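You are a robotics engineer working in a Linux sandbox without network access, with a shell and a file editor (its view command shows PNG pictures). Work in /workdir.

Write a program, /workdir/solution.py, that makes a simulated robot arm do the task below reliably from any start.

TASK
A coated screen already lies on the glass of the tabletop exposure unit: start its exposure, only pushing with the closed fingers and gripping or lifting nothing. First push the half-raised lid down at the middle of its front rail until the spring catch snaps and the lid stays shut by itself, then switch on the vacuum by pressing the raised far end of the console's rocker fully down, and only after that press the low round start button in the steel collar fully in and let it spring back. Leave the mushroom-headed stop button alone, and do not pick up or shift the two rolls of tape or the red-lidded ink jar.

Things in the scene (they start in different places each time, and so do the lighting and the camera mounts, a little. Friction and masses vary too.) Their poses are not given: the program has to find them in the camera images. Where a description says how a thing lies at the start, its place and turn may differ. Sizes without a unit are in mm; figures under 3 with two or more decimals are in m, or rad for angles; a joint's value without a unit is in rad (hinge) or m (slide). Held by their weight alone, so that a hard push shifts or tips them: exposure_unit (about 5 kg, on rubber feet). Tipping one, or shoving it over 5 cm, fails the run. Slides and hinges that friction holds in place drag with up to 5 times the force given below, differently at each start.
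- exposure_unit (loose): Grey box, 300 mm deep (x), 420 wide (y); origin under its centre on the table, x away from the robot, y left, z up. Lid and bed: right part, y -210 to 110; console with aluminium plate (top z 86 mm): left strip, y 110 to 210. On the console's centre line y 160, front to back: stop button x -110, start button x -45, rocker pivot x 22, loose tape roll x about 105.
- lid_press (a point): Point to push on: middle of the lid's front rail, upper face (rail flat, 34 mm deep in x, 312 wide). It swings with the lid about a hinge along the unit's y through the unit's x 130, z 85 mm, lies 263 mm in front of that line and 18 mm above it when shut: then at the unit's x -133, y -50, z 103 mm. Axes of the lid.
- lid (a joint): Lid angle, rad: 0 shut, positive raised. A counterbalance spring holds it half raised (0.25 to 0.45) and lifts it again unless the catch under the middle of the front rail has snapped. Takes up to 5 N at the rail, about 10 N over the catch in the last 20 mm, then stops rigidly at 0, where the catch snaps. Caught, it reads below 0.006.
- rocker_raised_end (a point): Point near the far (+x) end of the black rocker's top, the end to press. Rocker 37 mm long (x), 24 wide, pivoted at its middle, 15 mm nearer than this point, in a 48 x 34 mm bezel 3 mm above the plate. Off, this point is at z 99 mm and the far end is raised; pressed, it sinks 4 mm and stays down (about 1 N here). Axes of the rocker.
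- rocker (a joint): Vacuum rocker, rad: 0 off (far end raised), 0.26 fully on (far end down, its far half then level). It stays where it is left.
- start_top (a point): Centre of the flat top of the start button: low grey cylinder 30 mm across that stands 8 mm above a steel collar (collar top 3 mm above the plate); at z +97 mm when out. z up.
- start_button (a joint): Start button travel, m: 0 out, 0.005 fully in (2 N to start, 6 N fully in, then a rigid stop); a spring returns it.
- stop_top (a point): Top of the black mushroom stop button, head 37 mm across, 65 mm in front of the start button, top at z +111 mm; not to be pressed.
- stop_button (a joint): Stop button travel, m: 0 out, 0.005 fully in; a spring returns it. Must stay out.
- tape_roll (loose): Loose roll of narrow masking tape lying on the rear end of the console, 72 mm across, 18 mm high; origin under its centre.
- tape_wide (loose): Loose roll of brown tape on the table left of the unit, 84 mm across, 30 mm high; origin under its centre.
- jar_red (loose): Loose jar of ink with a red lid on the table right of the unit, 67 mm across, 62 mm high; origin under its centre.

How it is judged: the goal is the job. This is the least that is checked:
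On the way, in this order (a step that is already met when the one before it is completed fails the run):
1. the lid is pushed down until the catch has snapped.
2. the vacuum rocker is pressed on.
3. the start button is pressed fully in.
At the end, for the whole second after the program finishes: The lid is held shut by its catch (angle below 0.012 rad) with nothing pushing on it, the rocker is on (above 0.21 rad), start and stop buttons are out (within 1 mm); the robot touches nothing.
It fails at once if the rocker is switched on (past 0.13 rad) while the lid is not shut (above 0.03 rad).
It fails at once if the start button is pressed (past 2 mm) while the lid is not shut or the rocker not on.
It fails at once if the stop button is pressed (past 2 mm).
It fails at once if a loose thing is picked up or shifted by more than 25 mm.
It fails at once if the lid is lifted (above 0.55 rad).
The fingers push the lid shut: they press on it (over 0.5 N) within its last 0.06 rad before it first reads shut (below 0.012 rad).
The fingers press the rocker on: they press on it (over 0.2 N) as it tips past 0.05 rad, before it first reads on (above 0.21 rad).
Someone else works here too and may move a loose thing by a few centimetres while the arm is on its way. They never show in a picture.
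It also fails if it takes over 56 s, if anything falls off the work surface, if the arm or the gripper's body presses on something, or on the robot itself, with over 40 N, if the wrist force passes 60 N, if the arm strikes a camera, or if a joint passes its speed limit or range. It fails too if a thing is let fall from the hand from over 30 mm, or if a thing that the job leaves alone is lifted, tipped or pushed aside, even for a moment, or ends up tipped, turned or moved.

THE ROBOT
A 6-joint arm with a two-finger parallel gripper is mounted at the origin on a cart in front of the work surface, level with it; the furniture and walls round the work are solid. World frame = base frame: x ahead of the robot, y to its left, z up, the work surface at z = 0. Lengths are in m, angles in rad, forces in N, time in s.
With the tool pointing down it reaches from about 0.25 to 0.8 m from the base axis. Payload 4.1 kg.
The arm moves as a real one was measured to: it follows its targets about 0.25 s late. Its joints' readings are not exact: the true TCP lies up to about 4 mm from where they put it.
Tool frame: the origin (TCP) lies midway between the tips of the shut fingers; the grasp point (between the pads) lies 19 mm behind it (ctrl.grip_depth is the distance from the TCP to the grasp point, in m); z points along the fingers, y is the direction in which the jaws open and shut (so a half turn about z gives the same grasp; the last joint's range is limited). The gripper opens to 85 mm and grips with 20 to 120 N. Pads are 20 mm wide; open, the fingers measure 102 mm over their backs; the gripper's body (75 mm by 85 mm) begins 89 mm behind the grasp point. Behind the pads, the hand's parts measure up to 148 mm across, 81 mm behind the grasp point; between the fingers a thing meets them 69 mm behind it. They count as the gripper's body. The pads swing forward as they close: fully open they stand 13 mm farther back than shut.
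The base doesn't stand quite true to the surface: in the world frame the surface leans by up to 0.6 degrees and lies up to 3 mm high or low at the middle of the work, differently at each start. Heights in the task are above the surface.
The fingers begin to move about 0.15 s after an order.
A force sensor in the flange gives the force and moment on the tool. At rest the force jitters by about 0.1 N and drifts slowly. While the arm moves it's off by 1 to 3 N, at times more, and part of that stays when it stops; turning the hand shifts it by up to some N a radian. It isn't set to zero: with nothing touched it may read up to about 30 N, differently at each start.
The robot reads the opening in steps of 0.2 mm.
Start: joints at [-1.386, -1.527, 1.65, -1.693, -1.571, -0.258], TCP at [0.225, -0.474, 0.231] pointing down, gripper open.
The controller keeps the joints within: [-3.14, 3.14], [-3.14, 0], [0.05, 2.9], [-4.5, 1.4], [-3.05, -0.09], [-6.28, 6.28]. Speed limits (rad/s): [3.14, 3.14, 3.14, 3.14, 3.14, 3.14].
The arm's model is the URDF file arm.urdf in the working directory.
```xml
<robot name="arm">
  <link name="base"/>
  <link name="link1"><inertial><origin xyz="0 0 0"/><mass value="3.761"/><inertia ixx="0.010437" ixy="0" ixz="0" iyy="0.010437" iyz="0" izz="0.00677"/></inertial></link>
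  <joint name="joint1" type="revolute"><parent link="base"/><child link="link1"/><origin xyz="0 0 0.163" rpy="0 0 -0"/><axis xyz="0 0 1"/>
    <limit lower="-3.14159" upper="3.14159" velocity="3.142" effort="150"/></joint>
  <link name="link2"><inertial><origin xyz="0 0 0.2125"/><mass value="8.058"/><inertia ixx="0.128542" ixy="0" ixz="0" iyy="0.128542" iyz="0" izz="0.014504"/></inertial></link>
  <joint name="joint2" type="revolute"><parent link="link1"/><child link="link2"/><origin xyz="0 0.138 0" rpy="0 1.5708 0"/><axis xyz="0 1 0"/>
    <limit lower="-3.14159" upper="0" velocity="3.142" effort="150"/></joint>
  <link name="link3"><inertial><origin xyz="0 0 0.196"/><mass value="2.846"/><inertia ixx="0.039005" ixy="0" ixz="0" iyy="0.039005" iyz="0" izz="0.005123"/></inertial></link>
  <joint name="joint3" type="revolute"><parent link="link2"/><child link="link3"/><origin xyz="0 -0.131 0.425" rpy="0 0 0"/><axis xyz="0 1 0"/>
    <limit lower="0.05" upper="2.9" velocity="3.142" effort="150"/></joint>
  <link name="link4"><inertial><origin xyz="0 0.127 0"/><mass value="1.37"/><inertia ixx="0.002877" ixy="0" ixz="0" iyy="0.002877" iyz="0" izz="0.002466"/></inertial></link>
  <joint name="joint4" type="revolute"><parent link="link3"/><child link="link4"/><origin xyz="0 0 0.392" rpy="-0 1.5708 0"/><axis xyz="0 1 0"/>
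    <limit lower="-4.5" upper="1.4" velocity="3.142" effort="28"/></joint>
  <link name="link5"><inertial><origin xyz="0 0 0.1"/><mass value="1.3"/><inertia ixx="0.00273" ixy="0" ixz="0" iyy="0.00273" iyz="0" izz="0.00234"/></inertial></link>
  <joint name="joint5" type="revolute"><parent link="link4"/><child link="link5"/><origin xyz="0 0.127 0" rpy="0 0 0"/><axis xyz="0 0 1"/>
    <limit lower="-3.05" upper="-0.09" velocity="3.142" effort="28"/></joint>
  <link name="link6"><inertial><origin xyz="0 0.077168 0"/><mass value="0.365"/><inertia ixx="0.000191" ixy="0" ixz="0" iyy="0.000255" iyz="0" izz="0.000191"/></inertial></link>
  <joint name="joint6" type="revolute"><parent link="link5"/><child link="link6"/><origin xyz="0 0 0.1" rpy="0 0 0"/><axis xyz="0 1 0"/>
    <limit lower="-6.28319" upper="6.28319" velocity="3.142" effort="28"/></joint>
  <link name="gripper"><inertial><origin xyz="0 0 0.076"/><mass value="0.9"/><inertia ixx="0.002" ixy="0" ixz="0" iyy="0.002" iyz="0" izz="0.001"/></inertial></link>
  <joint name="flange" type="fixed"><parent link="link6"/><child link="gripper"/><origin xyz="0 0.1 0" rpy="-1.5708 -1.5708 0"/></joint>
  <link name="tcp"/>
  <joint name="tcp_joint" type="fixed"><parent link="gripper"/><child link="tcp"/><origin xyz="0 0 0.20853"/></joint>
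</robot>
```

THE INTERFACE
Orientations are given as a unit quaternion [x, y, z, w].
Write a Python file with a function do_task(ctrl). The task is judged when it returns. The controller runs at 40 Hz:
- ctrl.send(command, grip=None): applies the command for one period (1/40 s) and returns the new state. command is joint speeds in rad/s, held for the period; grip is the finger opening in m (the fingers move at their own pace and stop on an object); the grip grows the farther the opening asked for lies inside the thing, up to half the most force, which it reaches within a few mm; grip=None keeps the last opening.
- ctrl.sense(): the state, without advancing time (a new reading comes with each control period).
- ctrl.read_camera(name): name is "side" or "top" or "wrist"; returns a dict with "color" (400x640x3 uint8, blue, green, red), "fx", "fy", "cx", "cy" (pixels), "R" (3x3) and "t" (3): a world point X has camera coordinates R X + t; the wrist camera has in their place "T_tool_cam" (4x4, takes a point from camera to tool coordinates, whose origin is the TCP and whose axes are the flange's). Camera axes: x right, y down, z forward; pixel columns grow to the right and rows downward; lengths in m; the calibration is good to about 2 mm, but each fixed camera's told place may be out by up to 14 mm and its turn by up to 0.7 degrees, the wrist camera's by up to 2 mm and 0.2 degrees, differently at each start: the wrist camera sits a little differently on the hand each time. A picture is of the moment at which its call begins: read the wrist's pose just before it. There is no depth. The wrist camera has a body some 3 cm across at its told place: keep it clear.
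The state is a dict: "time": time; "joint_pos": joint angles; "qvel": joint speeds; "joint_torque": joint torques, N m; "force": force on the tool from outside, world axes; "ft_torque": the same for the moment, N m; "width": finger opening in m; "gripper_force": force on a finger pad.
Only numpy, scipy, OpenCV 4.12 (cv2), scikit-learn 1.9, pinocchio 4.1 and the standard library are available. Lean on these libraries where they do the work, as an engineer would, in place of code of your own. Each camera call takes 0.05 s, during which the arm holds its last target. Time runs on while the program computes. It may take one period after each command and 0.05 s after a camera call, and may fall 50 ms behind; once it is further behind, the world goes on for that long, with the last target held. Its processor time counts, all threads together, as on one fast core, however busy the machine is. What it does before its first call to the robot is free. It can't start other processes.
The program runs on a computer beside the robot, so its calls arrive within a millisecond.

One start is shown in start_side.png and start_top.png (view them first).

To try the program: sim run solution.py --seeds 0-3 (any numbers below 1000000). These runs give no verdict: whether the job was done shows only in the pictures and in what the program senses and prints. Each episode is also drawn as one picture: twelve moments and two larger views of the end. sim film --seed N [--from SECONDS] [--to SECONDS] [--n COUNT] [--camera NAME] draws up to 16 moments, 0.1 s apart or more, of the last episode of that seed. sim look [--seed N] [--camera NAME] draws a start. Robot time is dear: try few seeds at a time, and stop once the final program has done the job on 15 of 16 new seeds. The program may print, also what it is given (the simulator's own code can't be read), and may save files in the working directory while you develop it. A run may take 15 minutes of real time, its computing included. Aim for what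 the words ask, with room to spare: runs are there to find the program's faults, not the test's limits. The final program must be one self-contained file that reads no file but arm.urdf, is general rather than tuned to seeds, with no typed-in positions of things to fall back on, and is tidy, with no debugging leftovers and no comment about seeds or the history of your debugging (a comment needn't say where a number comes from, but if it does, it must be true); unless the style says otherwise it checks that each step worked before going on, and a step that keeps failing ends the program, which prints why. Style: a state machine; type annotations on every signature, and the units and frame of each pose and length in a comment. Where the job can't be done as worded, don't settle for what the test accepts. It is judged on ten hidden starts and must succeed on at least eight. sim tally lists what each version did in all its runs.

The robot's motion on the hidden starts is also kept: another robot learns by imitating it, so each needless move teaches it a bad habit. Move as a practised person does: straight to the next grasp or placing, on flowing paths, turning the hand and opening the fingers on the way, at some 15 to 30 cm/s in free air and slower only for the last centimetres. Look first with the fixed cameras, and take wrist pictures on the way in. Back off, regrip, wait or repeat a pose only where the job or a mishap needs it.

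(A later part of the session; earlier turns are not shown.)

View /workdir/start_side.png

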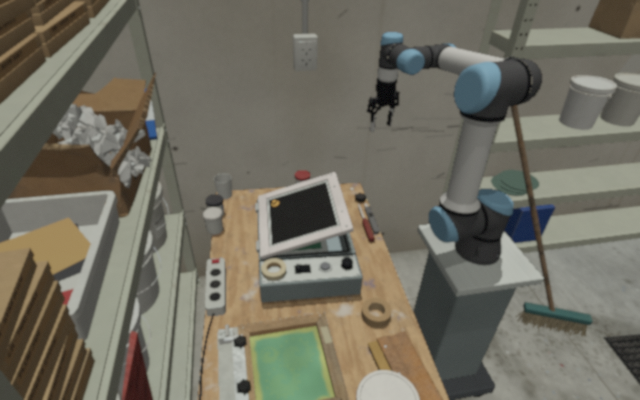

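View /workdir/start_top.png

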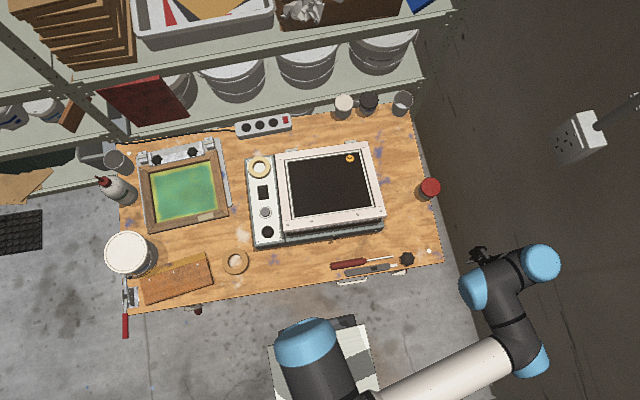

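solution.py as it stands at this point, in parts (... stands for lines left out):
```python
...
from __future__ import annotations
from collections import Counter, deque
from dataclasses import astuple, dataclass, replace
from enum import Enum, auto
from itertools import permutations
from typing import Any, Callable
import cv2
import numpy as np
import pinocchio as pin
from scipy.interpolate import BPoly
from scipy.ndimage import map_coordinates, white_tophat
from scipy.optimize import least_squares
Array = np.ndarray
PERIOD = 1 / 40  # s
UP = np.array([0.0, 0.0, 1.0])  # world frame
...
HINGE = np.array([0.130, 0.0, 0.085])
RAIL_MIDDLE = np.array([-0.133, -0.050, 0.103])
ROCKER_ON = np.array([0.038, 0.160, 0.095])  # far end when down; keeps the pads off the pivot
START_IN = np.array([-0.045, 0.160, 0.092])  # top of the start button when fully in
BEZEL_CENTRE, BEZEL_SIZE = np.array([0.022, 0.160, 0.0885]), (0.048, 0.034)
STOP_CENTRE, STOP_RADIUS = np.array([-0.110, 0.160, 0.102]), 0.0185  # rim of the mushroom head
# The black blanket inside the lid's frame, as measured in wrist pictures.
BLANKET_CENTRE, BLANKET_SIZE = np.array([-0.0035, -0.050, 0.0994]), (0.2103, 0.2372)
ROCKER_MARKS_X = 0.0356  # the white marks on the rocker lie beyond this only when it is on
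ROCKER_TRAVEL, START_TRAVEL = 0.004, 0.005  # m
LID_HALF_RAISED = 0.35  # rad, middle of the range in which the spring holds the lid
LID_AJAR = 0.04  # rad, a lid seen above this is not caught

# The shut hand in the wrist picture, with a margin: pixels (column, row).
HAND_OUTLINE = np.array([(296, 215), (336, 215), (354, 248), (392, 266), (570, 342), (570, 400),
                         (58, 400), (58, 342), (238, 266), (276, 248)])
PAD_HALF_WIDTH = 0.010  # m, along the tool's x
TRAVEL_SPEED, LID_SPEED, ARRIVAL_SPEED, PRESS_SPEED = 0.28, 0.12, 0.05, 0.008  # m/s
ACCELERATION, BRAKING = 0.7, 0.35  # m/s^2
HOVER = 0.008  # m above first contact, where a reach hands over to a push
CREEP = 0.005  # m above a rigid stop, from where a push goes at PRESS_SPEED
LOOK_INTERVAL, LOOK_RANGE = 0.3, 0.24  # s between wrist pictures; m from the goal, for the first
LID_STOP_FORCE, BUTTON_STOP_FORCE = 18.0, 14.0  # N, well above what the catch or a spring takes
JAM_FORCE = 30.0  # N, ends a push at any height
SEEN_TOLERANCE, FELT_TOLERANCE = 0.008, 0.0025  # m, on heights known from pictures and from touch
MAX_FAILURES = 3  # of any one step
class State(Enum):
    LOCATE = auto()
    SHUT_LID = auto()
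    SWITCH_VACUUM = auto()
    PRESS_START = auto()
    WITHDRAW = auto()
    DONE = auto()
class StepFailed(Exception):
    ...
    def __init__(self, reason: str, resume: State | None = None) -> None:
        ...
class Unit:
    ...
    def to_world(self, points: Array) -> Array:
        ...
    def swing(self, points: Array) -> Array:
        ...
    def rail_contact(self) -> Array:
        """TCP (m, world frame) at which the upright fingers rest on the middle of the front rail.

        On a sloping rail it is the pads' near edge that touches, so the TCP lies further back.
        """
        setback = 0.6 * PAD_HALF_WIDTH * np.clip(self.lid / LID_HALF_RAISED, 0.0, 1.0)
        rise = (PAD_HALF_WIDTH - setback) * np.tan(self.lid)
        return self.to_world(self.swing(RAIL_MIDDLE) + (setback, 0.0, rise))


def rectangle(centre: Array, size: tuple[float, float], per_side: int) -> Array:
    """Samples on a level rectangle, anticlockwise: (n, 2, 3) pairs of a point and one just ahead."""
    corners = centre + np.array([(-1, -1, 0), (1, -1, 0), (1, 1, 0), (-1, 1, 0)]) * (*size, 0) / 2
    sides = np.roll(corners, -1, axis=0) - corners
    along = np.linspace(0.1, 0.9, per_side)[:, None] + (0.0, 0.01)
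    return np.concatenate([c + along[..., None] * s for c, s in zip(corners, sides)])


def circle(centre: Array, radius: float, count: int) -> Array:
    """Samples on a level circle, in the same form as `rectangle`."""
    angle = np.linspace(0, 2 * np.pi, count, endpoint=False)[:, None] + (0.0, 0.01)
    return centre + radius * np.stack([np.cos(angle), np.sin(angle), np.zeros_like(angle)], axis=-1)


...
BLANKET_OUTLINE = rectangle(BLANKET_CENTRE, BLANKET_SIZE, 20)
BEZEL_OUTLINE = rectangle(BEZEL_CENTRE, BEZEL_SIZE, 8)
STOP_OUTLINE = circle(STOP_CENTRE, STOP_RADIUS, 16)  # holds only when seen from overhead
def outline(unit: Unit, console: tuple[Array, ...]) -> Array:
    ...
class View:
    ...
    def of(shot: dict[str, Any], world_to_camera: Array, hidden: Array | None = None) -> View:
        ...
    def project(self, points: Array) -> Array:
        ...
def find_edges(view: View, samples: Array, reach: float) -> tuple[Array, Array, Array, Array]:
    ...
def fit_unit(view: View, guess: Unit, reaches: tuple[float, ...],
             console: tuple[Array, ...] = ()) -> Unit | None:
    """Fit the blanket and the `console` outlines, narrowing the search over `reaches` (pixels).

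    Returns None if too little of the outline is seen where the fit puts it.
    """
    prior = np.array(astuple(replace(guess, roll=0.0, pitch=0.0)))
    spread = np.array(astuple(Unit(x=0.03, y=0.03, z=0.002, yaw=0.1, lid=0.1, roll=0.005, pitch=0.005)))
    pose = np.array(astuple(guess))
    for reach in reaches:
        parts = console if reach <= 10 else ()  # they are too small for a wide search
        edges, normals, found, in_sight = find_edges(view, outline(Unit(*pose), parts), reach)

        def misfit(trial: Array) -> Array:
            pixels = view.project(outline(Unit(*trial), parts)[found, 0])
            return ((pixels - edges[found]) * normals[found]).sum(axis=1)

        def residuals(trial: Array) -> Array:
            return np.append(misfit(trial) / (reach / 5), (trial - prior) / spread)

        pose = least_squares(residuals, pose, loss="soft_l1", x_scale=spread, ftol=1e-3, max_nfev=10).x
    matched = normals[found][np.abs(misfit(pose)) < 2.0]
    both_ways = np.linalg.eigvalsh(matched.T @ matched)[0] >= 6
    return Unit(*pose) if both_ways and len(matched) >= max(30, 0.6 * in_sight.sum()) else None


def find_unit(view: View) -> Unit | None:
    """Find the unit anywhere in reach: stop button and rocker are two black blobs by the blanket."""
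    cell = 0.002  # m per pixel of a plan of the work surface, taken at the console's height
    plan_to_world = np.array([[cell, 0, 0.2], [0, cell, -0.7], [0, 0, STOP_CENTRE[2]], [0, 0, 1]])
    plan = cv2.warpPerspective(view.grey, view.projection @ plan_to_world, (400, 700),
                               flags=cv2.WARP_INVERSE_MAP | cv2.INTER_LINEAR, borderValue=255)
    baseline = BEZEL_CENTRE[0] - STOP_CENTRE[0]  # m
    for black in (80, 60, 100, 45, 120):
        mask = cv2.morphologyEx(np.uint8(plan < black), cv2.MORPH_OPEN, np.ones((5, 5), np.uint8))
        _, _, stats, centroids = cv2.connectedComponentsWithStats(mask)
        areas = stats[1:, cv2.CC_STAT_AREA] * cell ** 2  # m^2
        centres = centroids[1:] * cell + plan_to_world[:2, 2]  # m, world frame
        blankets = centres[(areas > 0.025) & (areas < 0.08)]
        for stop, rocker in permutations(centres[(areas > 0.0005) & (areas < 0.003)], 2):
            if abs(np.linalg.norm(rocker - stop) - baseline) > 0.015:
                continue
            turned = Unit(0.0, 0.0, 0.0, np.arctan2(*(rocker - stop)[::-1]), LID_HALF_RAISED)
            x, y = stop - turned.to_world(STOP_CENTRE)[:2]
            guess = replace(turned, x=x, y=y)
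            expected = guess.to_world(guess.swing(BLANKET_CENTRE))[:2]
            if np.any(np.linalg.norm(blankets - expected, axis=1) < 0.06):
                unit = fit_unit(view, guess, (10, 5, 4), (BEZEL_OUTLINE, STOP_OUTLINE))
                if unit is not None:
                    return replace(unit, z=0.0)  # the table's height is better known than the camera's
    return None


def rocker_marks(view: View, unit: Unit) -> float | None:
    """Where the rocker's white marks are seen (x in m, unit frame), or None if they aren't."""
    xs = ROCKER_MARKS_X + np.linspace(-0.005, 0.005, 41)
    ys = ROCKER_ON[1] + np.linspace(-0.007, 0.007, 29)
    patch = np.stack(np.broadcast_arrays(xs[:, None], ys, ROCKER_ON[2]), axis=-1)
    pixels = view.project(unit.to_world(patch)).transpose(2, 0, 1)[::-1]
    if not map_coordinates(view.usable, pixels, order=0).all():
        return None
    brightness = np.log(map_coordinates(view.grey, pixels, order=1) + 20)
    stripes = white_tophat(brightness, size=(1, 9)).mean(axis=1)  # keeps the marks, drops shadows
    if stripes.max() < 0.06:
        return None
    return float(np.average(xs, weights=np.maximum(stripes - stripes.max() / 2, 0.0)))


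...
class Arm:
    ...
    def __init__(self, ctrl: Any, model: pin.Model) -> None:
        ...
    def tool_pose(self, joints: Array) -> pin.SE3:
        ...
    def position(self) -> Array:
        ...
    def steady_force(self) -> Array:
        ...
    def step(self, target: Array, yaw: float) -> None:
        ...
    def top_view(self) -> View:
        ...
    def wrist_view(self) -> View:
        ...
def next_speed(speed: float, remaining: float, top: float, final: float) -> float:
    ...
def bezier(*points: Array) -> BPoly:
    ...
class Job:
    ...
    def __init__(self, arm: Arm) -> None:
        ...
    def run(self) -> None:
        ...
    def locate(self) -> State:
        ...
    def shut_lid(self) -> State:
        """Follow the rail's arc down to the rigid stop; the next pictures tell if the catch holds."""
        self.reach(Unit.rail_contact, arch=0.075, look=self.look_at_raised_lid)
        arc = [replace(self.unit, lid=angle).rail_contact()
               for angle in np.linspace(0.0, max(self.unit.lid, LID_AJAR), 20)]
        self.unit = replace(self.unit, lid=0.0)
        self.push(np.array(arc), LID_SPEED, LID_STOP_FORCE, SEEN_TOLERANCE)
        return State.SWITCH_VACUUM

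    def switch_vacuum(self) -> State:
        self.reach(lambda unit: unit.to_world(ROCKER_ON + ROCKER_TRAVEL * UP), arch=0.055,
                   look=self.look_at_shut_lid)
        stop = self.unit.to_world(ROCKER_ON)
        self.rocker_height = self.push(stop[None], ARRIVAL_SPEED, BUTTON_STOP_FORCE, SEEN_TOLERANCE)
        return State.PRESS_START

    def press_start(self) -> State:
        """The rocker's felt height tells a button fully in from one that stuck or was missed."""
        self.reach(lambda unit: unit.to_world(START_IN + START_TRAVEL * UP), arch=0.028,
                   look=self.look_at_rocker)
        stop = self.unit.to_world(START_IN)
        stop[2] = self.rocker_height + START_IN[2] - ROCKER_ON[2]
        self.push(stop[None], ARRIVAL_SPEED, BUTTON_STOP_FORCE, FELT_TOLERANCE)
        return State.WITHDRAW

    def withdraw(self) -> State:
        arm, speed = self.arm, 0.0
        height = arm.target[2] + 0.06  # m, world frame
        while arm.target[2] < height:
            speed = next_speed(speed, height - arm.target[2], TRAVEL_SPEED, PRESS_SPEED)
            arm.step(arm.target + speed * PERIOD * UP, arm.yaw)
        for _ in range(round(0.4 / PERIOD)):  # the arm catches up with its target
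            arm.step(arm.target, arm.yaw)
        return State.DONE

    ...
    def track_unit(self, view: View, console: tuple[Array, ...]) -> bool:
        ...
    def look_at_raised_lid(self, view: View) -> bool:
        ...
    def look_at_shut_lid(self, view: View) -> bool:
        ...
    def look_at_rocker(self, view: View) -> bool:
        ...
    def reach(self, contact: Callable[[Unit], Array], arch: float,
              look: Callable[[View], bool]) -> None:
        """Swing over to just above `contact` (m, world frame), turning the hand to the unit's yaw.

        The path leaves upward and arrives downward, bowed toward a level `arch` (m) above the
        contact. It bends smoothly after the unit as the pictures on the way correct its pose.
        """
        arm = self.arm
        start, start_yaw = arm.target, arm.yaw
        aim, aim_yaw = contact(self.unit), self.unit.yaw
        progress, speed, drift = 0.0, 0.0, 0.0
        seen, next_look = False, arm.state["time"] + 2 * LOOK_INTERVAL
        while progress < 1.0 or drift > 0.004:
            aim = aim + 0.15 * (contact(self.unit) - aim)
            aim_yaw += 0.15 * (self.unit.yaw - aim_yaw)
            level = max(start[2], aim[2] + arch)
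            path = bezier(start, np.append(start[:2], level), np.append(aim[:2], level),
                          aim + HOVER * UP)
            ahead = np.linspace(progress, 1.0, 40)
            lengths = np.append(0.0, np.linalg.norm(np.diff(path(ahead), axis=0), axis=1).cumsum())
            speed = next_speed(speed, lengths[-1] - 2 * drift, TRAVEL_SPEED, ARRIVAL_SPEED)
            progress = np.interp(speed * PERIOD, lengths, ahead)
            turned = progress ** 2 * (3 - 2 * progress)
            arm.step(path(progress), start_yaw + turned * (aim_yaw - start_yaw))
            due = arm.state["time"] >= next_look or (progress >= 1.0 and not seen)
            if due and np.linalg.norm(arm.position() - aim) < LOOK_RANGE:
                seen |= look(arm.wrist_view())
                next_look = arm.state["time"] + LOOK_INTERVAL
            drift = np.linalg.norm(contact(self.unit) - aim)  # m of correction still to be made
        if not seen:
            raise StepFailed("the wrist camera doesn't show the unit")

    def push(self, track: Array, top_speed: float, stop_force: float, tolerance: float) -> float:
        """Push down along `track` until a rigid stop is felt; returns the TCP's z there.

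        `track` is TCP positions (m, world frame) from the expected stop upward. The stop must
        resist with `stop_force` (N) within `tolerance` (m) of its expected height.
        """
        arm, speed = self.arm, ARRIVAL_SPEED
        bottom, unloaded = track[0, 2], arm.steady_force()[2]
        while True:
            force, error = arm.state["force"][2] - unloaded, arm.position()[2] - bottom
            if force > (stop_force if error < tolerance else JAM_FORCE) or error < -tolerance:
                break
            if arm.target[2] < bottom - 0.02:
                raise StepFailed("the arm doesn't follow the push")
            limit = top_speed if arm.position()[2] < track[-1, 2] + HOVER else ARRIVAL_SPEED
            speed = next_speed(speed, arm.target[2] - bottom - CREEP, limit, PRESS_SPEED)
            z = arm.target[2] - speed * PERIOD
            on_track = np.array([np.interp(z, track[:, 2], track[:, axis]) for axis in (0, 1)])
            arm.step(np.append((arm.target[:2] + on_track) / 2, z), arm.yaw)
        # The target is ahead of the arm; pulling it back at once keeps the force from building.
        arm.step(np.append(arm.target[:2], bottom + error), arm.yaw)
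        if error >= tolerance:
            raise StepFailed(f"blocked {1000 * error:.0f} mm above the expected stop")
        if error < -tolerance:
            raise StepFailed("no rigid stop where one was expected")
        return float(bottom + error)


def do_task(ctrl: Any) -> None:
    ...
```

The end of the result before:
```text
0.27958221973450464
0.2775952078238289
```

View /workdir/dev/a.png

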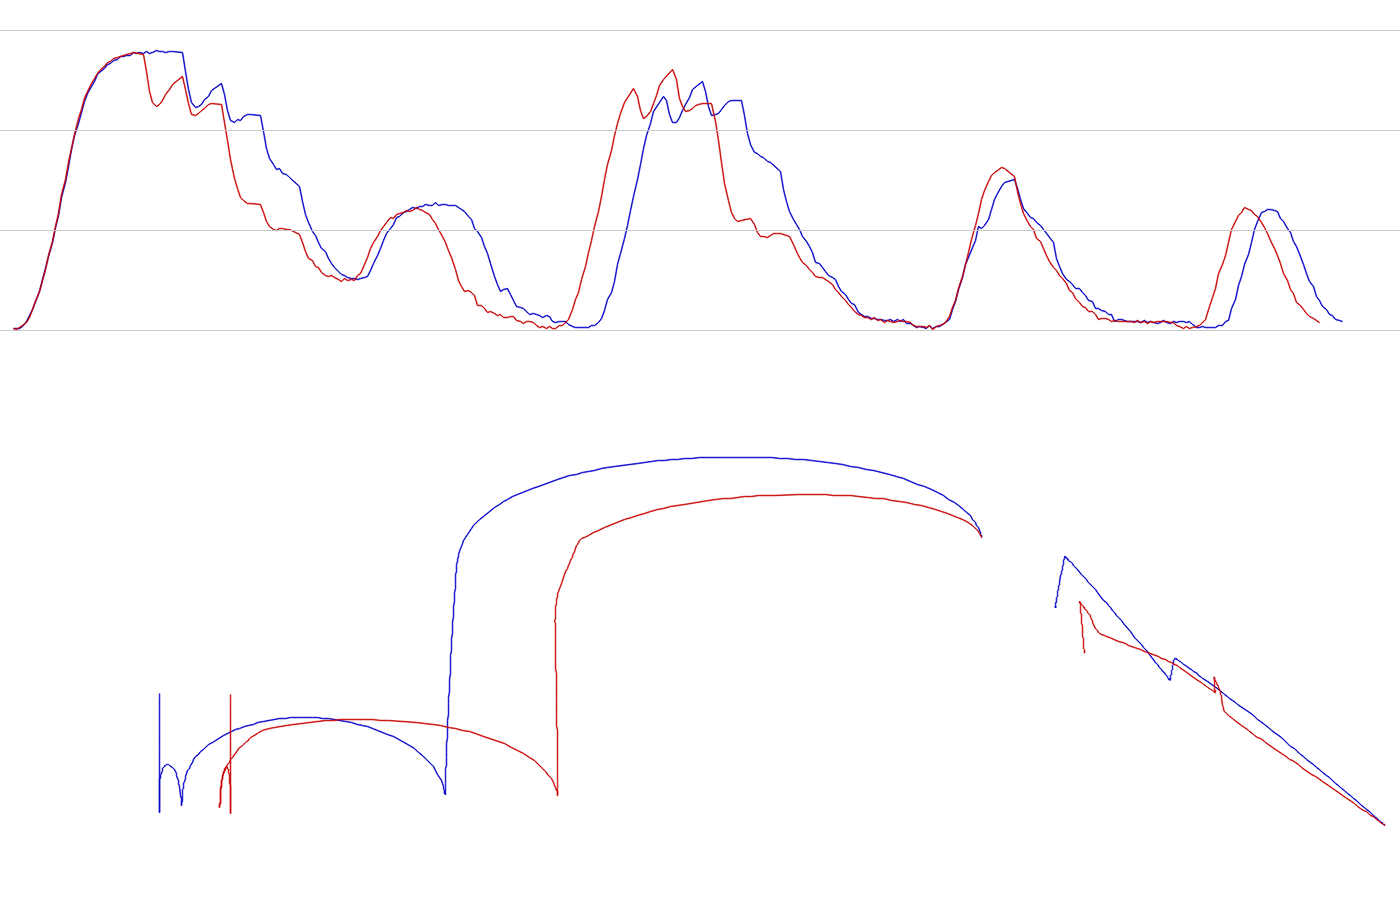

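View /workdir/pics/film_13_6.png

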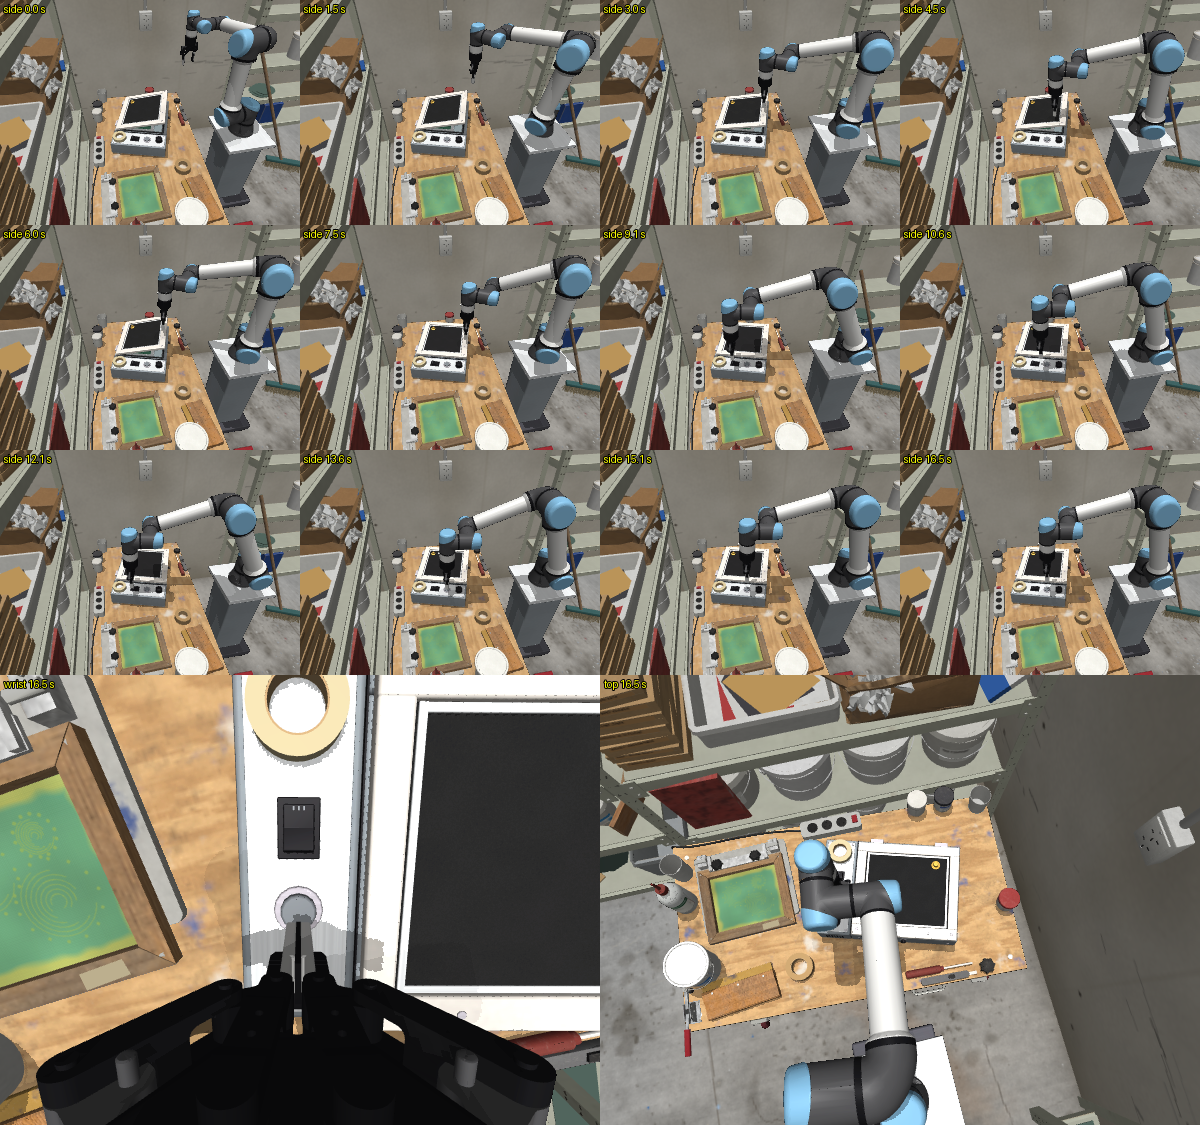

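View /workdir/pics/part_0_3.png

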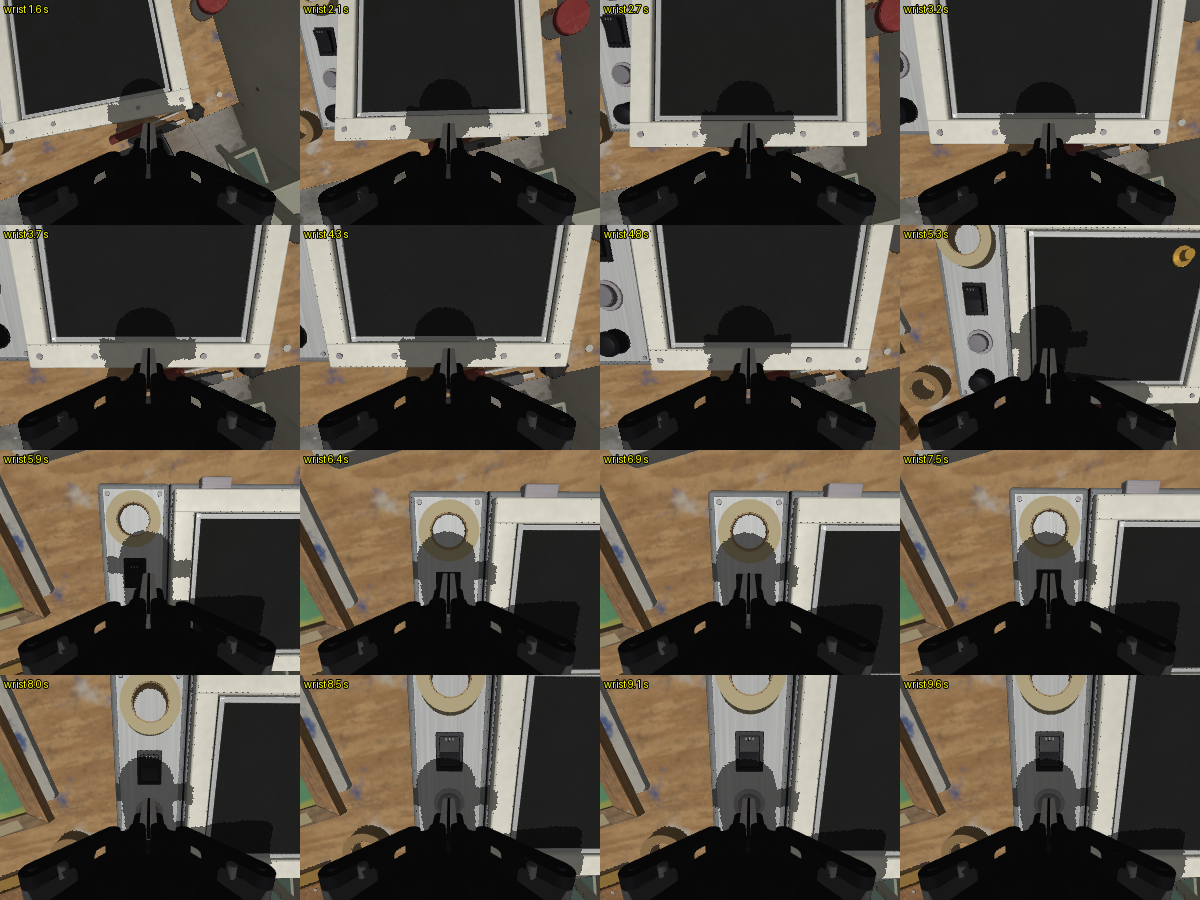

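```bash
cd /workdir; python - <<'E'
s=open('solution.py').read()
def rep(a,b):
    global s
    assert s.count(a)==1,a
    s=s.replace(a,b)
rep("ROCKER_MARKS_X = 0.0356","ROCKER_MARKS_X = 0.0358")
rep('''        return self.to_world(self.swing(RAIL_MIDDLE) + (setback, 0.0, rise))
''','''        return self.to_world(self.swing(RAIL_MIDDLE) + (setback, 0.0, rise))

    def rocker_contact(self) -> Array:
        """TCP (m, world frame) at which the fingers meet the rocker's raised end."""
        return self.to_world(ROCKER_ON + ROCKER_TRAVEL * UP)

    def start_contact(self) -> Array:
        """TCP (m, world frame) at which the fingers meet the start button."""
        return self.to_world(START_IN + START_TRAVEL * UP)
''')
rep('''lambda unit: unit.to_world(ROCKER_ON + ROCKER_TRAVEL * UP), arch=0.055,
                   look''','''Unit.rocker_contact, arch=0.055, look''')
rep('''lambda unit: unit.to_world(START_IN + START_TRAVEL * UP), arch=0.028,
                   look''','''Unit.start_contact, arch=0.028, look''')
rep('''    """Samples on a level rectangle, anticlockwise: (n, 2, 3) pairs of a point and one just ahead."""''',
'''    """Samples on a level rectangle: m, unit frame.

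    They run anticlockwise, as (n, 2, 3) pairs of a point and one just ahead of it.
    """''')
rep('"""Samples on a level circle, in the same form as `rectangle`."""','"""Samples on a level circle (m, unit frame), in the same form as `rectangle`."""')
rep('''    spread = np.array(astuple(Unit(x=0.03, y=0.03, z=0.002, yaw=0.1, lid=0.1, roll=0.005, pitch=0.005)))
''','''    spread = np.array(astuple(  # m and rad: how far the prior may be out
        Unit(x=0.03, y=0.03, z=0.002, yaw=0.1, lid=0.1, roll=0.005, pitch=0.005)))
''')
rep("return replace(unit, z=0.0)  # the table's height is better known than the camera's","return replace(unit, z=0.0)  # the table's height is surer than the camera's")
rep("    xs = ROCKER_MARKS_X + np.linspace(-0.005, 0.005, 41)\n","    xs = ROCKER_MARKS_X + np.linspace(-0.005, 0.005, 41)  # m, unit frame, as are ys\n")
rep("        arc = [replace(self.unit, lid=angle).rail_contact()\n","        arc = [replace(self.unit, lid=angle).rail_contact()  # m, world frame\n")
rep("        stop = self.unit.to_world(ROCKER_ON)\n","        stop = self.unit.to_world(ROCKER_ON)  # m, world frame\n")
rep("        stop = self.unit.to_world(START_IN)\n","        stop = self.unit.to_world(START_IN)  # m, world frame\n")
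rep("        start, start_yaw = arm.target, arm.yaw\n","        start, start_yaw = arm.target, arm.yaw  # m and rad, world frame, as is the aim\n")
rep("        bottom, unloaded = track[0, 2], arm.steady_force()[2]\n","        bottom, unloaded = track[0, 2], arm.steady_force()[2]  # m and N, along the world's z\n")
rep('''    def withdraw(self) -> State:
''','''    def withdraw(self) -> State:
        """Rise clear, letting the start button spring back."""
''')
open('solution.py','w').write(s)
E
cat solution.py; sim run solution.py --seeds 100-103
```

```text
"""Start an exposure: push the lid shut, switch the vacuum on, press the start button.

The top camera finds the exposure unit. Wrist pictures taken on the move refine its pose by
fitting the outlines of its black parts, and every push ends on the force of a rigid stop.

Lengths are in m, angles in rad, forces in N and times in s; image coordinates are in pixels.
World frame: the robot's base, x ahead, y left, z up.
Unit frame: under the unit's centre on the table, x away from the robot, y left, z up.
"""
from __future__ import annotations

from collections import Counter, deque
from dataclasses import astuple, dataclass, replace
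from enum import Enum, auto
from itertools import permutations
from typing import Any, Callable

import cv2
import numpy as np
import pinocchio as pin
from scipy.interpolate import BPoly
from scipy.ndimage import map_coordinates, white_tophat
from scipy.optimize import least_squares

Array = np.ndarray

PERIOD = 1 / 40  # s
UP = np.array([0.0, 0.0, 1.0])  # world frame

# Geometry of the unit: m, unit frame, lid shut.
HINGE = np.array([0.130, 0.0, 0.085])
RAIL_MIDDLE = np.array([-0.133, -0.050, 0.103])
ROCKER_ON = np.array([0.038, 0.160, 0.095])  # far end when down; keeps the pads off the pivot
START_IN = np.array([-0.045, 0.160, 0.092])  # top of the start button when fully in
BEZEL_CENTRE, BEZEL_SIZE = np.array([0.022, 0.160, 0.0885]), (0.048, 0.034)
STOP_CENTRE, STOP_RADIUS = np.array([-0.110, 0.160, 0.102]), 0.0185  # rim of the mushroom head
# The black blanket inside the lid's frame, as measured in wrist pictures.
BLANKET_CENTRE, BLANKET_SIZE = np.array([-0.0035, -0.050, 0.0994]), (0.2103, 0.2372)
ROCKER_MARKS_X = 0.0358  # the white marks on the rocker lie beyond this only when it is on
ROCKER_TRAVEL, START_TRAVEL = 0.004, 0.005  # m
LID_HALF_RAISED = 0.35  # rad, middle of the range in which the spring holds the lid
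LID_AJAR = 0.04  # rad, a lid seen above this is not caught

# The shut hand in the wrist picture, with a margin: pixels (column, row).
HAND_OUTLINE = np.array([(296, 215), (336, 215), (354, 248), (392, 266), (570, 342), (570, 400),
                         (58, 400), (58, 342), (238, 266), (276, 248)])
PAD_HALF_WIDTH = 0.010  # m, along the tool's x

TRAVEL_SPEED, LID_SPEED, ARRIVAL_SPEED, PRESS_SPEED = 0.28, 0.12, 0.05, 0.008  # m/s
ACCELERATION, BRAKING = 0.7, 0.35  # m/s^2
HOVER = 0.008  # m above first contact, where a reach hands over to a push
CREEP = 0.005  # m above a rigid stop, from where a push goes at PRESS_SPEED
LOOK_INTERVAL, LOOK_RANGE = 0.3, 0.24  # s between wrist pictures; m from the goal, for the first
LID_STOP_FORCE, BUTTON_STOP_FORCE = 18.0, 14.0  # N, well above what the catch or a spring takes
JAM_FORCE = 30.0  # N, ends a push at any height
SEEN_TOLERANCE, FELT_TOLERANCE = 0.008, 0.0025  # m, on heights known from pictures and from touch
MAX_FAILURES = 3  # of any one step


class State(Enum):
    LOCATE = auto()
    SHUT_LID = auto()
    SWITCH_VACUUM = auto()
    PRESS_START = auto()
    WITHDRAW = auto()
    DONE = auto()


class StepFailed(Exception):
    """A step did not work; `resume` is the state to go back to, if not the same one."""

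    def __init__(self, reason: str, resume: State | None = None) -> None:
        super().__init__(reason)
        self.resume = resume


# ---------------------------------------------------------------- the unit and its outlines

@dataclass(frozen=True)
class Unit:
    """The exposure unit: origin (m) and orientation (rad) in the world frame, lid angle (rad)."""

    x: float
    y: float
    z: float
    yaw: float
    lid: float
    roll: float = 0.0
    pitch: float = 0.0

    def to_world(self, points: Array) -> Array:
        """Points of the body, m: unit frame to world frame."""
        rotation = pin.rpy.rpyToMatrix(self.roll, self.pitch, self.yaw)
        return points @ rotation.T + (self.x, self.y, self.z)

    def swing(self, points: Array) -> Array:
        """Points of the lid, m, unit frame: from the shut lid to the lid at its angle."""
        return (points - HINGE) @ pin.rpy.rpyToMatrix(0.0, self.lid, 0.0).T + HINGE

    def rail_contact(self) -> Array:
        """TCP (m, world frame) at which the upright fingers rest on the middle of the front rail.

        On a sloping rail it is the pads' near edge that touches, so the TCP lies further back.
        """
        setback = 0.6 * PAD_HALF_WIDTH * np.clip(self.lid / LID_HALF_RAISED, 0.0, 1.0)
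        rise = (PAD_HALF_WIDTH - setback) * np.tan(self.lid)
        return self.to_world(self.swing(RAIL_MIDDLE) + (setback, 0.0, rise))

    def rocker_contact(self) -> Array:
        """TCP (m, world frame) at which the fingers meet the rocker's raised end."""
        return self.to_world(ROCKER_ON + ROCKER_TRAVEL * UP)

    def start_contact(self) -> Array:
        """TCP (m, world frame) at which the fingers meet the start button."""
        return self.to_world(START_IN + START_TRAVEL * UP)


def rectangle(centre: Array, size: tuple[float, float], per_side: int) -> Array:
    """Samples on a level rectangle: m, unit frame.

    They run anticlockwise, as (n, 2, 3) pairs of a point and one just ahead of it.
    """
    corners = centre + np.array([(-1, -1, 0), (1, -1, 0), (1, 1, 0), (-1, 1, 0)]) * (*size, 0) / 2
    sides = np.roll(corners, -1, axis=0) - corners
    along = np.linspace(0.1, 0.9, per_side)[:, None] + (0.0, 0.01)
    return np.concatenate([c + along[..., None] * s for c, s in zip(corners, sides)])


def circle(centre: Array, radius: float, count: int) -> Array:
    """Samples on a level circle (m, unit frame), in the same form as `rectangle`."""
    angle = np.linspace(0, 2 * np.pi, count, endpoint=False)[:, None] + (0.0, 0.01)
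    return centre + radius * np.stack([np.cos(angle), np.sin(angle), np.zeros_like(angle)], axis=-1)


# Outlines of the black parts: m, unit frame, lid shut.
BLANKET_OUTLINE = rectangle(BLANKET_CENTRE, BLANKET_SIZE, 20)
BEZEL_OUTLINE = rectangle(BEZEL_CENTRE, BEZEL_SIZE, 8)
STOP_OUTLINE = circle(STOP_CENTRE, STOP_RADIUS, 16)  # holds only when seen from overhead


def outline(unit: Unit, console: tuple[Array, ...]) -> Array:
    """Outline samples of the blanket and the given console parts: m, world frame."""
    return unit.to_world(np.concatenate([unit.swing(BLANKET_OUTLINE), *console]))


# ---------------------------------------------------------------- vision

@dataclass(frozen=True)
class View:
    """A picture with its camera."""

    grey: Array  # brightest colour channel, float
    usable: Array  # 1 where the hand doesn't hide the scene
    projection: Array  # 3x4, world frame (m) to pixels

    @staticmethod
    def of(shot: dict[str, Any], world_to_camera: Array, hidden: Array | None = None) -> View:
        """`world_to_camera` is 3x4 (m); `hidden` is a polygon in pixels."""
        intrinsics = np.array([[shot["fx"], 0, shot["cx"]], [0, shot["fy"], shot["cy"]], [0, 0, 1]])
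        grey = np.maximum.reduce(cv2.split(shot["color"])).astype(np.float32)
        usable = np.ones(grey.shape, np.uint8)
        if hidden is not None:
            cv2.fillPoly(usable, [hidden], 0)
        return View(cv2.GaussianBlur(grey, (0, 0), 0.7), usable, intrinsics @ world_to_camera)

    def project(self, points: Array) -> Array:
        """World frame (m) to pixels."""
        image = points @ self.projection[:, :3].T + self.projection[:, 3]
        return image[..., :2] / image[..., 2:]


def find_edges(view: View, samples: Array, reach: float) -> tuple[Array, Array, Array, Array]:
    """Look across each outline sample (m, world frame), `reach` pixels either way, for the first
    strong step from black to bright on the way out.

    Returns the edges' pixels, their outward normals, which were found and which were in sight.
    """
    pixels = view.project(samples)
    tangent = pixels[:, 1] - pixels[:, 0]
    normal = tangent[:, ::-1] * (-1, 1) / np.linalg.norm(tangent, axis=1, keepdims=True)
    offsets = np.arange(-reach, reach + 0.5)
    rays = (pixels[:, :1] + offsets[:, None] * normal[:, None]).transpose(2, 0, 1)[::-1]
    profile = map_coordinates(view.grey, rays, order=1, mode="nearest")
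    usable = map_coordinates(view.usable, rays, order=0) > 0

    # Steps are chosen on a log scale, where shadows hardly change them, and placed on a linear one.
    contrast = np.gradient(np.log(profile + 20), axis=1) * usable
    strong = contrast >= np.maximum(0.6 * contrast.max(axis=1, keepdims=True), 0.15)
    rows = np.arange(len(samples))[:, None]
    window = np.clip(strong.argmax(axis=1)[:, None] + np.arange(-1, 5), 0, len(offsets) - 1)
    weight = np.maximum(np.gradient(profile, axis=1)[rows, window], 1e-3) ** 2
    offset = (weight * offsets[window]).sum(axis=1) / weight.sum(axis=1)
    in_sight = usable[:, len(offsets) // 2]
    found = in_sight & strong.any(axis=1) & usable[rows, window].all(axis=1)
    return pixels[:, 0] + offset[:, None] * normal, normal, found, in_sight


def fit_unit(view: View, guess: Unit, reaches: tuple[float, ...],
             console: tuple[Array, ...] = ()) -> Unit | None:
    """Fit the blanket and the `console` outlines, narrowing the search over `reaches` (pixels).

    Returns None if too little of the outline is seen where the fit puts it.
    """
    prior = np.array(astuple(replace(guess, roll=0.0, pitch=0.0)))
    spread = np.array(astuple(  # m and rad: how far the prior may be out
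        Unit(x=0.03, y=0.03, z=0.002, yaw=0.1, lid=0.1, roll=0.005, pitch=0.005)))
    pose = np.array(astuple(guess))
    for reach in reaches:
        parts = console if reach <= 10 else ()  # they are too small for a wide search
        edges, normals, found, in_sight = find_edges(view, outline(Unit(*pose), parts), reach)

        def misfit(trial: Array) -> Array:
            pixels = view.project(outline(Unit(*trial), parts)[found, 0])
            return ((pixels - edges[found]) * normals[found]).sum(axis=1)

        def residuals(trial: Array) -> Array:
            return np.append(misfit(trial) / (reach / 5), (trial - prior) / spread)

        pose = least_squares(residuals, pose, loss="soft_l1", x_scale=spread, ftol=1e-3, max_nfev=10).x
    matched = normals[found][np.abs(misfit(pose)) < 2.0]
    both_ways = np.linalg.eigvalsh(matched.T @ matched)[0] >= 6
    return Unit(*pose) if both_ways and len(matched) >= max(30, 0.6 * in_sight.sum()) else None


def find_unit(view: View) -> Unit | None:
    """Find the unit anywhere in reach: stop button and rocker are two black blobs by the blanket."""
    cell = 0.002  # m per pixel of a plan of the work surface, taken at the console's height
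    plan_to_world = np.array([[cell, 0, 0.2], [0, cell, -0.7], [0, 0, STOP_CENTRE[2]], [0, 0, 1]])
    plan = cv2.warpPerspective(view.grey, view.projection @ plan_to_world, (400, 700),
                               flags=cv2.WARP_INVERSE_MAP | cv2.INTER_LINEAR, borderValue=255)
    baseline = BEZEL_CENTRE[0] - STOP_CENTRE[0]  # m
    for black in (80, 60, 100, 45, 120):
        mask = cv2.morphologyEx(np.uint8(plan < black), cv2.MORPH_OPEN, np.ones((5, 5), np.uint8))
        _, _, stats, centroids = cv2.connectedComponentsWithStats(mask)
        areas = stats[1:, cv2.CC_STAT_AREA] * cell ** 2  # m^2
        centres = centroids[1:] * cell + plan_to_world[:2, 2]  # m, world frame
        blankets = centres[(areas > 0.025) & (areas < 0.08)]
        for stop, rocker in permutations(centres[(areas > 0.0005) & (areas < 0.003)], 2):
            if abs(np.linalg.norm(rocker - stop) - baseline) > 0.015:
                continue
            turned = Unit(0.0, 0.0, 0.0, np.arctan2(*(rocker - stop)[::-1]), LID_HALF_RAISED)
            x, y = stop - turned.to_world(STOP_CENTRE)[:2]
            guess = replace(turned, x=x, y=y)
            expected = guess.to_world(guess.swing(BLANKET_CENTRE))[:2]
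            if np.any(np.linalg.norm(blankets - expected, axis=1) < 0.06):
                unit = fit_unit(view, guess, (10, 5, 4), (BEZEL_OUTLINE, STOP_OUTLINE))
                if unit is not None:
                    return replace(unit, z=0.0)  # the table's height is surer than the camera's
    return None


def rocker_marks(view: View, unit: Unit) -> float | None:
    """Where the rocker's white marks are seen (x in m, unit frame), or None if they aren't."""
    xs = ROCKER_MARKS_X + np.linspace(-0.005, 0.005, 41)  # m, unit frame, as are ys
    ys = ROCKER_ON[1] + np.linspace(-0.007, 0.007, 29)
    patch = np.stack(np.broadcast_arrays(xs[:, None], ys, ROCKER_ON[2]), axis=-1)
    pixels = view.project(unit.to_world(patch)).transpose(2, 0, 1)[::-1]
    if not map_coordinates(view.usable, pixels, order=0).all():
        return None
    brightness = np.log(map_coordinates(view.grey, pixels, order=1) + 20)
    stripes = white_tophat(brightness, size=(1, 9)).mean(axis=1)  # keeps the marks, drops shadows
    if stripes.max() < 0.06:
        return None
    return float(np.average(xs, weights=np.maximum(stripes - stripes.max() / 2, 0.0)))


# ---------------------------------------------------------------- the arm

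class Arm:
    """Steers the TCP with the fingers shut and pointing down."""

    def __init__(self, ctrl: Any, model: pin.Model) -> None:
        self.ctrl = ctrl
        self.model, self.data, self.frame = model, model.createData(), model.getFrameId("tcp")
        self.state = ctrl.sense()
        self.joint_target = np.array(self.state["joint_pos"])  # rad
        pose = self.tool_pose(self.joint_target)
        self.target = pose.translation.copy()  # m, world frame
        self.yaw = float(np.arctan2(pose.rotation[1, 0], pose.rotation[0, 0]))  # rad, of the tool's x
        self.forces: deque[Array] = deque([self.state["force"]], maxlen=4)  # N, world frame

    def tool_pose(self, joints: Array) -> pin.SE3:
        """Tool frame in the world frame (m) at `joints` (rad)."""
        pin.framesForwardKinematics(self.model, self.data, joints)
        return self.data.oMf[self.frame].copy()

    def position(self) -> Array:
        """Measured TCP: m, world frame."""
        return self.tool_pose(self.state["joint_pos"]).translation

    def steady_force(self) -> Array:
        """Mean of the last few force readings: N, world frame."""
        return np.mean(self.forces, axis=0)

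    def step(self, target: Array, yaw: float) -> None:
        """Move the target to `target` (m) and `yaw` (rad), world frame, in one period."""
        rotation = pin.rpy.rpyToMatrix(np.pi, 0.0, yaw)
        joints = self.joint_target.copy()
        for _ in range(3):
            pose = self.tool_pose(joints)
            error = np.append(target - pose.translation, pin.log3(rotation @ pose.rotation.T))
            jacobian = pin.computeFrameJacobian(self.model, self.data, joints, self.frame,
                                                pin.LOCAL_WORLD_ALIGNED)
            joints += np.linalg.solve(jacobian, error)
        speeds = (joints - self.joint_target) / PERIOD
        speeds /= max(1.0, np.max(np.abs(speeds) / (0.6 * self.model.velocityLimit)))
        self.state = self.ctrl.send(speeds, 0.0)
        self.joint_target += speeds * PERIOD
        self.target, self.yaw = target, yaw
        self.forces.append(self.state["force"])

    def top_view(self) -> View:
        shot = self.ctrl.read_camera("top")
        return View.of(shot, np.column_stack([shot["R"], shot["t"]]))

    def wrist_view(self) -> View:
        tool = self.tool_pose(self.ctrl.sense()["joint_pos"]).homogeneous
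        shot = self.ctrl.read_camera("wrist")
        return View.of(shot, np.linalg.inv(tool @ shot["T_tool_cam"])[:3], HAND_OUTLINE)


def next_speed(speed: float, remaining: float, top: float, final: float) -> float:
    """Speed (m/s) for the next period: up to `top`, and down to `final` within `remaining` (m)."""
    braked = np.sqrt(final ** 2 + 2 * BRAKING * max(remaining, 0.0))
    return min(top, speed + ACCELERATION * PERIOD, braked)


def bezier(*points: Array) -> BPoly:
    """Curve over [0, 1] with these control points (m, world frame)."""
    return BPoly(np.array(points)[:, None], [0.0, 1.0])


# ---------------------------------------------------------------- the job

class Job:
    """The state machine: each state's method does one step and returns the next state."""

    def __init__(self, arm: Arm) -> None:
        self.arm = arm
        self.unit: Unit | None = None
        self.rocker_height = 0.0  # m, world frame: TCP's z on the rocker's stop, once felt

    def run(self) -> None:
        steps = {State.LOCATE: self.locate, State.SHUT_LID: self.shut_lid,
                 State.SWITCH_VACUUM: self.switch_vacuum, State.PRESS_START: self.press_start,
                 State.WITHDRAW: self.withdraw}
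        state, failures = State.LOCATE, Counter()
        while state is not State.DONE:
            try:
                state = steps[state]()
            except StepFailed as failure:
                state = failure.resume or state
                failures[state] += 1
                print(f"{state.name} failed: {failure}.")
                if failures[state] >= MAX_FAILURES:
                    print(f"Giving up after {MAX_FAILURES} tries at {state.name}.")
                    if state is not State.LOCATE:
                        self.withdraw()
                    return
        print("Lid caught, vacuum on, start button pressed.")

    # States

    def locate(self) -> State:
        self.unit = find_unit(self.arm.top_view())
        if self.unit is None:
            raise StepFailed("the top camera doesn't show the exposure unit")
        return State.SHUT_LID

    def shut_lid(self) -> State:
        """Follow the rail's arc down to the rigid stop; the next pictures tell if the catch holds."""
        self.reach(Unit.rail_contact, arch=0.075, look=self.look_at_raised_lid)
        arc = [replace(self.unit, lid=angle).rail_contact()  # m, world frame
               for angle in np.linspace(0.0, max(self.unit.lid, LID_AJAR), 20)]
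        self.unit = replace(self.unit, lid=0.0)
        self.push(np.array(arc), LID_SPEED, LID_STOP_FORCE, SEEN_TOLERANCE)
        return State.SWITCH_VACUUM

    def switch_vacuum(self) -> State:
        self.reach(Unit.rocker_contact, arch=0.055, look=self.look_at_shut_lid)
        stop = self.unit.to_world(ROCKER_ON)  # m, world frame
        self.rocker_height = self.push(stop[None], ARRIVAL_SPEED, BUTTON_STOP_FORCE, SEEN_TOLERANCE)
        return State.PRESS_START

    def press_start(self) -> State:
        """The rocker's felt height tells a button fully in from one that stuck or was missed."""
        self.reach(Unit.start_contact, arch=0.028, look=self.look_at_rocker)
        stop = self.unit.to_world(START_IN)  # m, world frame
        stop[2] = self.rocker_height + START_IN[2] - ROCKER_ON[2]
        self.push(stop[None], ARRIVAL_SPEED, BUTTON_STOP_FORCE, FELT_TOLERANCE)
        return State.WITHDRAW

    def withdraw(self) -> State:
        """Rise clear, letting the start button spring back."""
        arm, speed = self.arm, 0.0
        height = arm.target[2] + 0.06  # m, world frame
        while arm.target[2] < height:
            speed = next_speed(speed, height - arm.target[2], TRAVEL_SPEED, PRESS_SPEED)
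            arm.step(arm.target + speed * PERIOD * UP, arm.yaw)
        for _ in range(round(0.4 / PERIOD)):  # the arm catches up with its target
            arm.step(arm.target, arm.yaw)
        return State.DONE

    # Wrist pictures: each refines the unit's pose and says whether the unit was seen.

    def track_unit(self, view: View, console: tuple[Array, ...]) -> bool:
        unit = fit_unit(view, self.unit, (70, 30, 10, 4), console)
        self.unit = unit or self.unit
        return unit is not None

    def look_at_raised_lid(self, view: View) -> bool:
        return self.track_unit(view, ())  # the lid hides the console

    def look_at_shut_lid(self, view: View) -> bool:
        seen = self.track_unit(view, (BEZEL_OUTLINE,))
        if self.unit.lid > LID_AJAR:
            raise StepFailed("the lid came up again", State.SHUT_LID)
        return seen

    def look_at_rocker(self, view: View) -> bool:
        seen = self.look_at_shut_lid(view)
        marks = rocker_marks(view, self.unit) if seen else None
        if marks is not None and marks < ROCKER_MARKS_X:
            raise StepFailed("the rocker is still off", State.SWITCH_VACUUM)
        return seen

    # Motions

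    def reach(self, contact: Callable[[Unit], Array], arch: float,
              look: Callable[[View], bool]) -> None:
        """Swing over to just above `contact` (m, world frame), turning the hand to the unit's yaw.

        The path leaves upward and arrives downward, bowed toward a level `arch` (m) above the
        contact. It bends smoothly after the unit as the pictures on the way correct its pose.
        """
        arm = self.arm
        start, start_yaw = arm.target, arm.yaw  # m and rad, world frame, as is the aim
        aim, aim_yaw = contact(self.unit), self.unit.yaw
        progress, speed, drift = 0.0, 0.0, 0.0
        seen, next_look = False, arm.state["time"] + 2 * LOOK_INTERVAL
        while progress < 1.0 or drift > 0.004:
            aim = aim + 0.15 * (contact(self.unit) - aim)
            aim_yaw += 0.15 * (self.unit.yaw - aim_yaw)
            level = max(start[2], aim[2] + arch)
            path = bezier(start, np.append(start[:2], level), np.append(aim[:2], level),
                          aim + HOVER * UP)
            ahead = np.linspace(progress, 1.0, 40)
            lengths = np.append(0.0, np.linalg.norm(np.diff(path(ahead), axis=0), axis=1).cumsum())
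            speed = next_speed(speed, lengths[-1] - 2 * drift, TRAVEL_SPEED, ARRIVAL_SPEED)
            progress = np.interp(speed * PERIOD, lengths, ahead)
            turned = progress ** 2 * (3 - 2 * progress)
            arm.step(path(progress), start_yaw + turned * (aim_yaw - start_yaw))
            due = arm.state["time"] >= next_look or (progress >= 1.0 and not seen)
            if due and np.linalg.norm(arm.position() - aim) < LOOK_RANGE:
                seen |= look(arm.wrist_view())
                next_look = arm.state["time"] + LOOK_INTERVAL
            drift = np.linalg.norm(contact(self.unit) - aim)  # m of correction still to be made
        if not seen:
            raise StepFailed("the wrist camera doesn't show the unit")

    def push(self, track: Array, top_speed: float, stop_force: float, tolerance: float) -> float:
        """Push down along `track` until a rigid stop is felt; returns the TCP's z there.

        `track` is TCP positions (m, world frame) from the expected stop upward. The stop must
        resist with `stop_force` (N) within `tolerance` (m) of its expected height.
        """
        arm, speed = self.arm, ARRIVAL_SPEED
        bottom, unloaded = track[0, 2], arm.steady_force()[2]  # m and N, along the world's z
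        while True:
            force, error = arm.state["force"][2] - unloaded, arm.position()[2] - bottom
            if force > (stop_force if error < tolerance else JAM_FORCE) or error < -tolerance:
                break
            if arm.target[2] < bottom - 0.02:
                raise StepFailed("the arm doesn't follow the push")
            limit = top_speed if arm.position()[2] < track[-1, 2] + HOVER else ARRIVAL_SPEED
            speed = next_speed(speed, arm.target[2] - bottom - CREEP, limit, PRESS_SPEED)
            z = arm.target[2] - speed * PERIOD
            on_track = np.array([np.interp(z, track[:, 2], track[:, axis]) for axis in (0, 1)])
            arm.step(np.append((arm.target[:2] + on_track) / 2, z), arm.yaw)
        # The target is ahead of the arm; pulling it back at once keeps the force from building.
        arm.step(np.append(arm.target[:2], bottom + error), arm.yaw)
        if error >= tolerance:
            raise StepFailed(f"blocked {1000 * error:.0f} mm above the expected stop")
        if error < -tolerance:
            raise StepFailed("no rigid stop where one was expected")
        return float(bottom + error)


def do_task(ctrl: Any) -> None:
    Job(Arm(ctrl, pin.buildModelFromUrdf("arm.urdf"))).run()
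seed 100: ran (11.22 s)
  peaks (forces smoothed over 0.04 s; joint_speed as a share of its limit): {'wrist_N': 24.37, 'joint_speed': 0.18}
  printed:
    Lid caught, vacuum on, start button pressed.
seed 101: ran (11.75 s)
  peaks (forces smoothed over 0.04 s; joint_speed as a share of its limit): {'wrist_N': 25.98, 'joint_speed': 0.18}
  printed:
    Lid caught, vacuum on, start button pressed.
seed 102: ran (10.85 s)
  peaks (forces smoothed over 0.04 s; joint_speed as a share of its limit): {'wrist_N': 27.34, 'joint_speed': 0.17}
  printed:
    Lid caught, vacuum on, start button pressed.
seed 103: ran (11.22 s)
  peaks (forces smoothed over 0.04 s; joint_speed as a share of its limit): {'wrist_N': 24.75, 'joint_speed': 0.18}
  printed:
    Lid caught, vacuum on, start button pressed.
seed 100 drawn, picture: /workdir/pics/film_17_100.png
seed 101 drawn, picture: /workdir/pics/film_17_101.png
seed 102 drawn, picture: /workdir/pics/film_17_102.png
seed 103 drawn, picture: /workdir/pics/film_17_103.png
4 run
```

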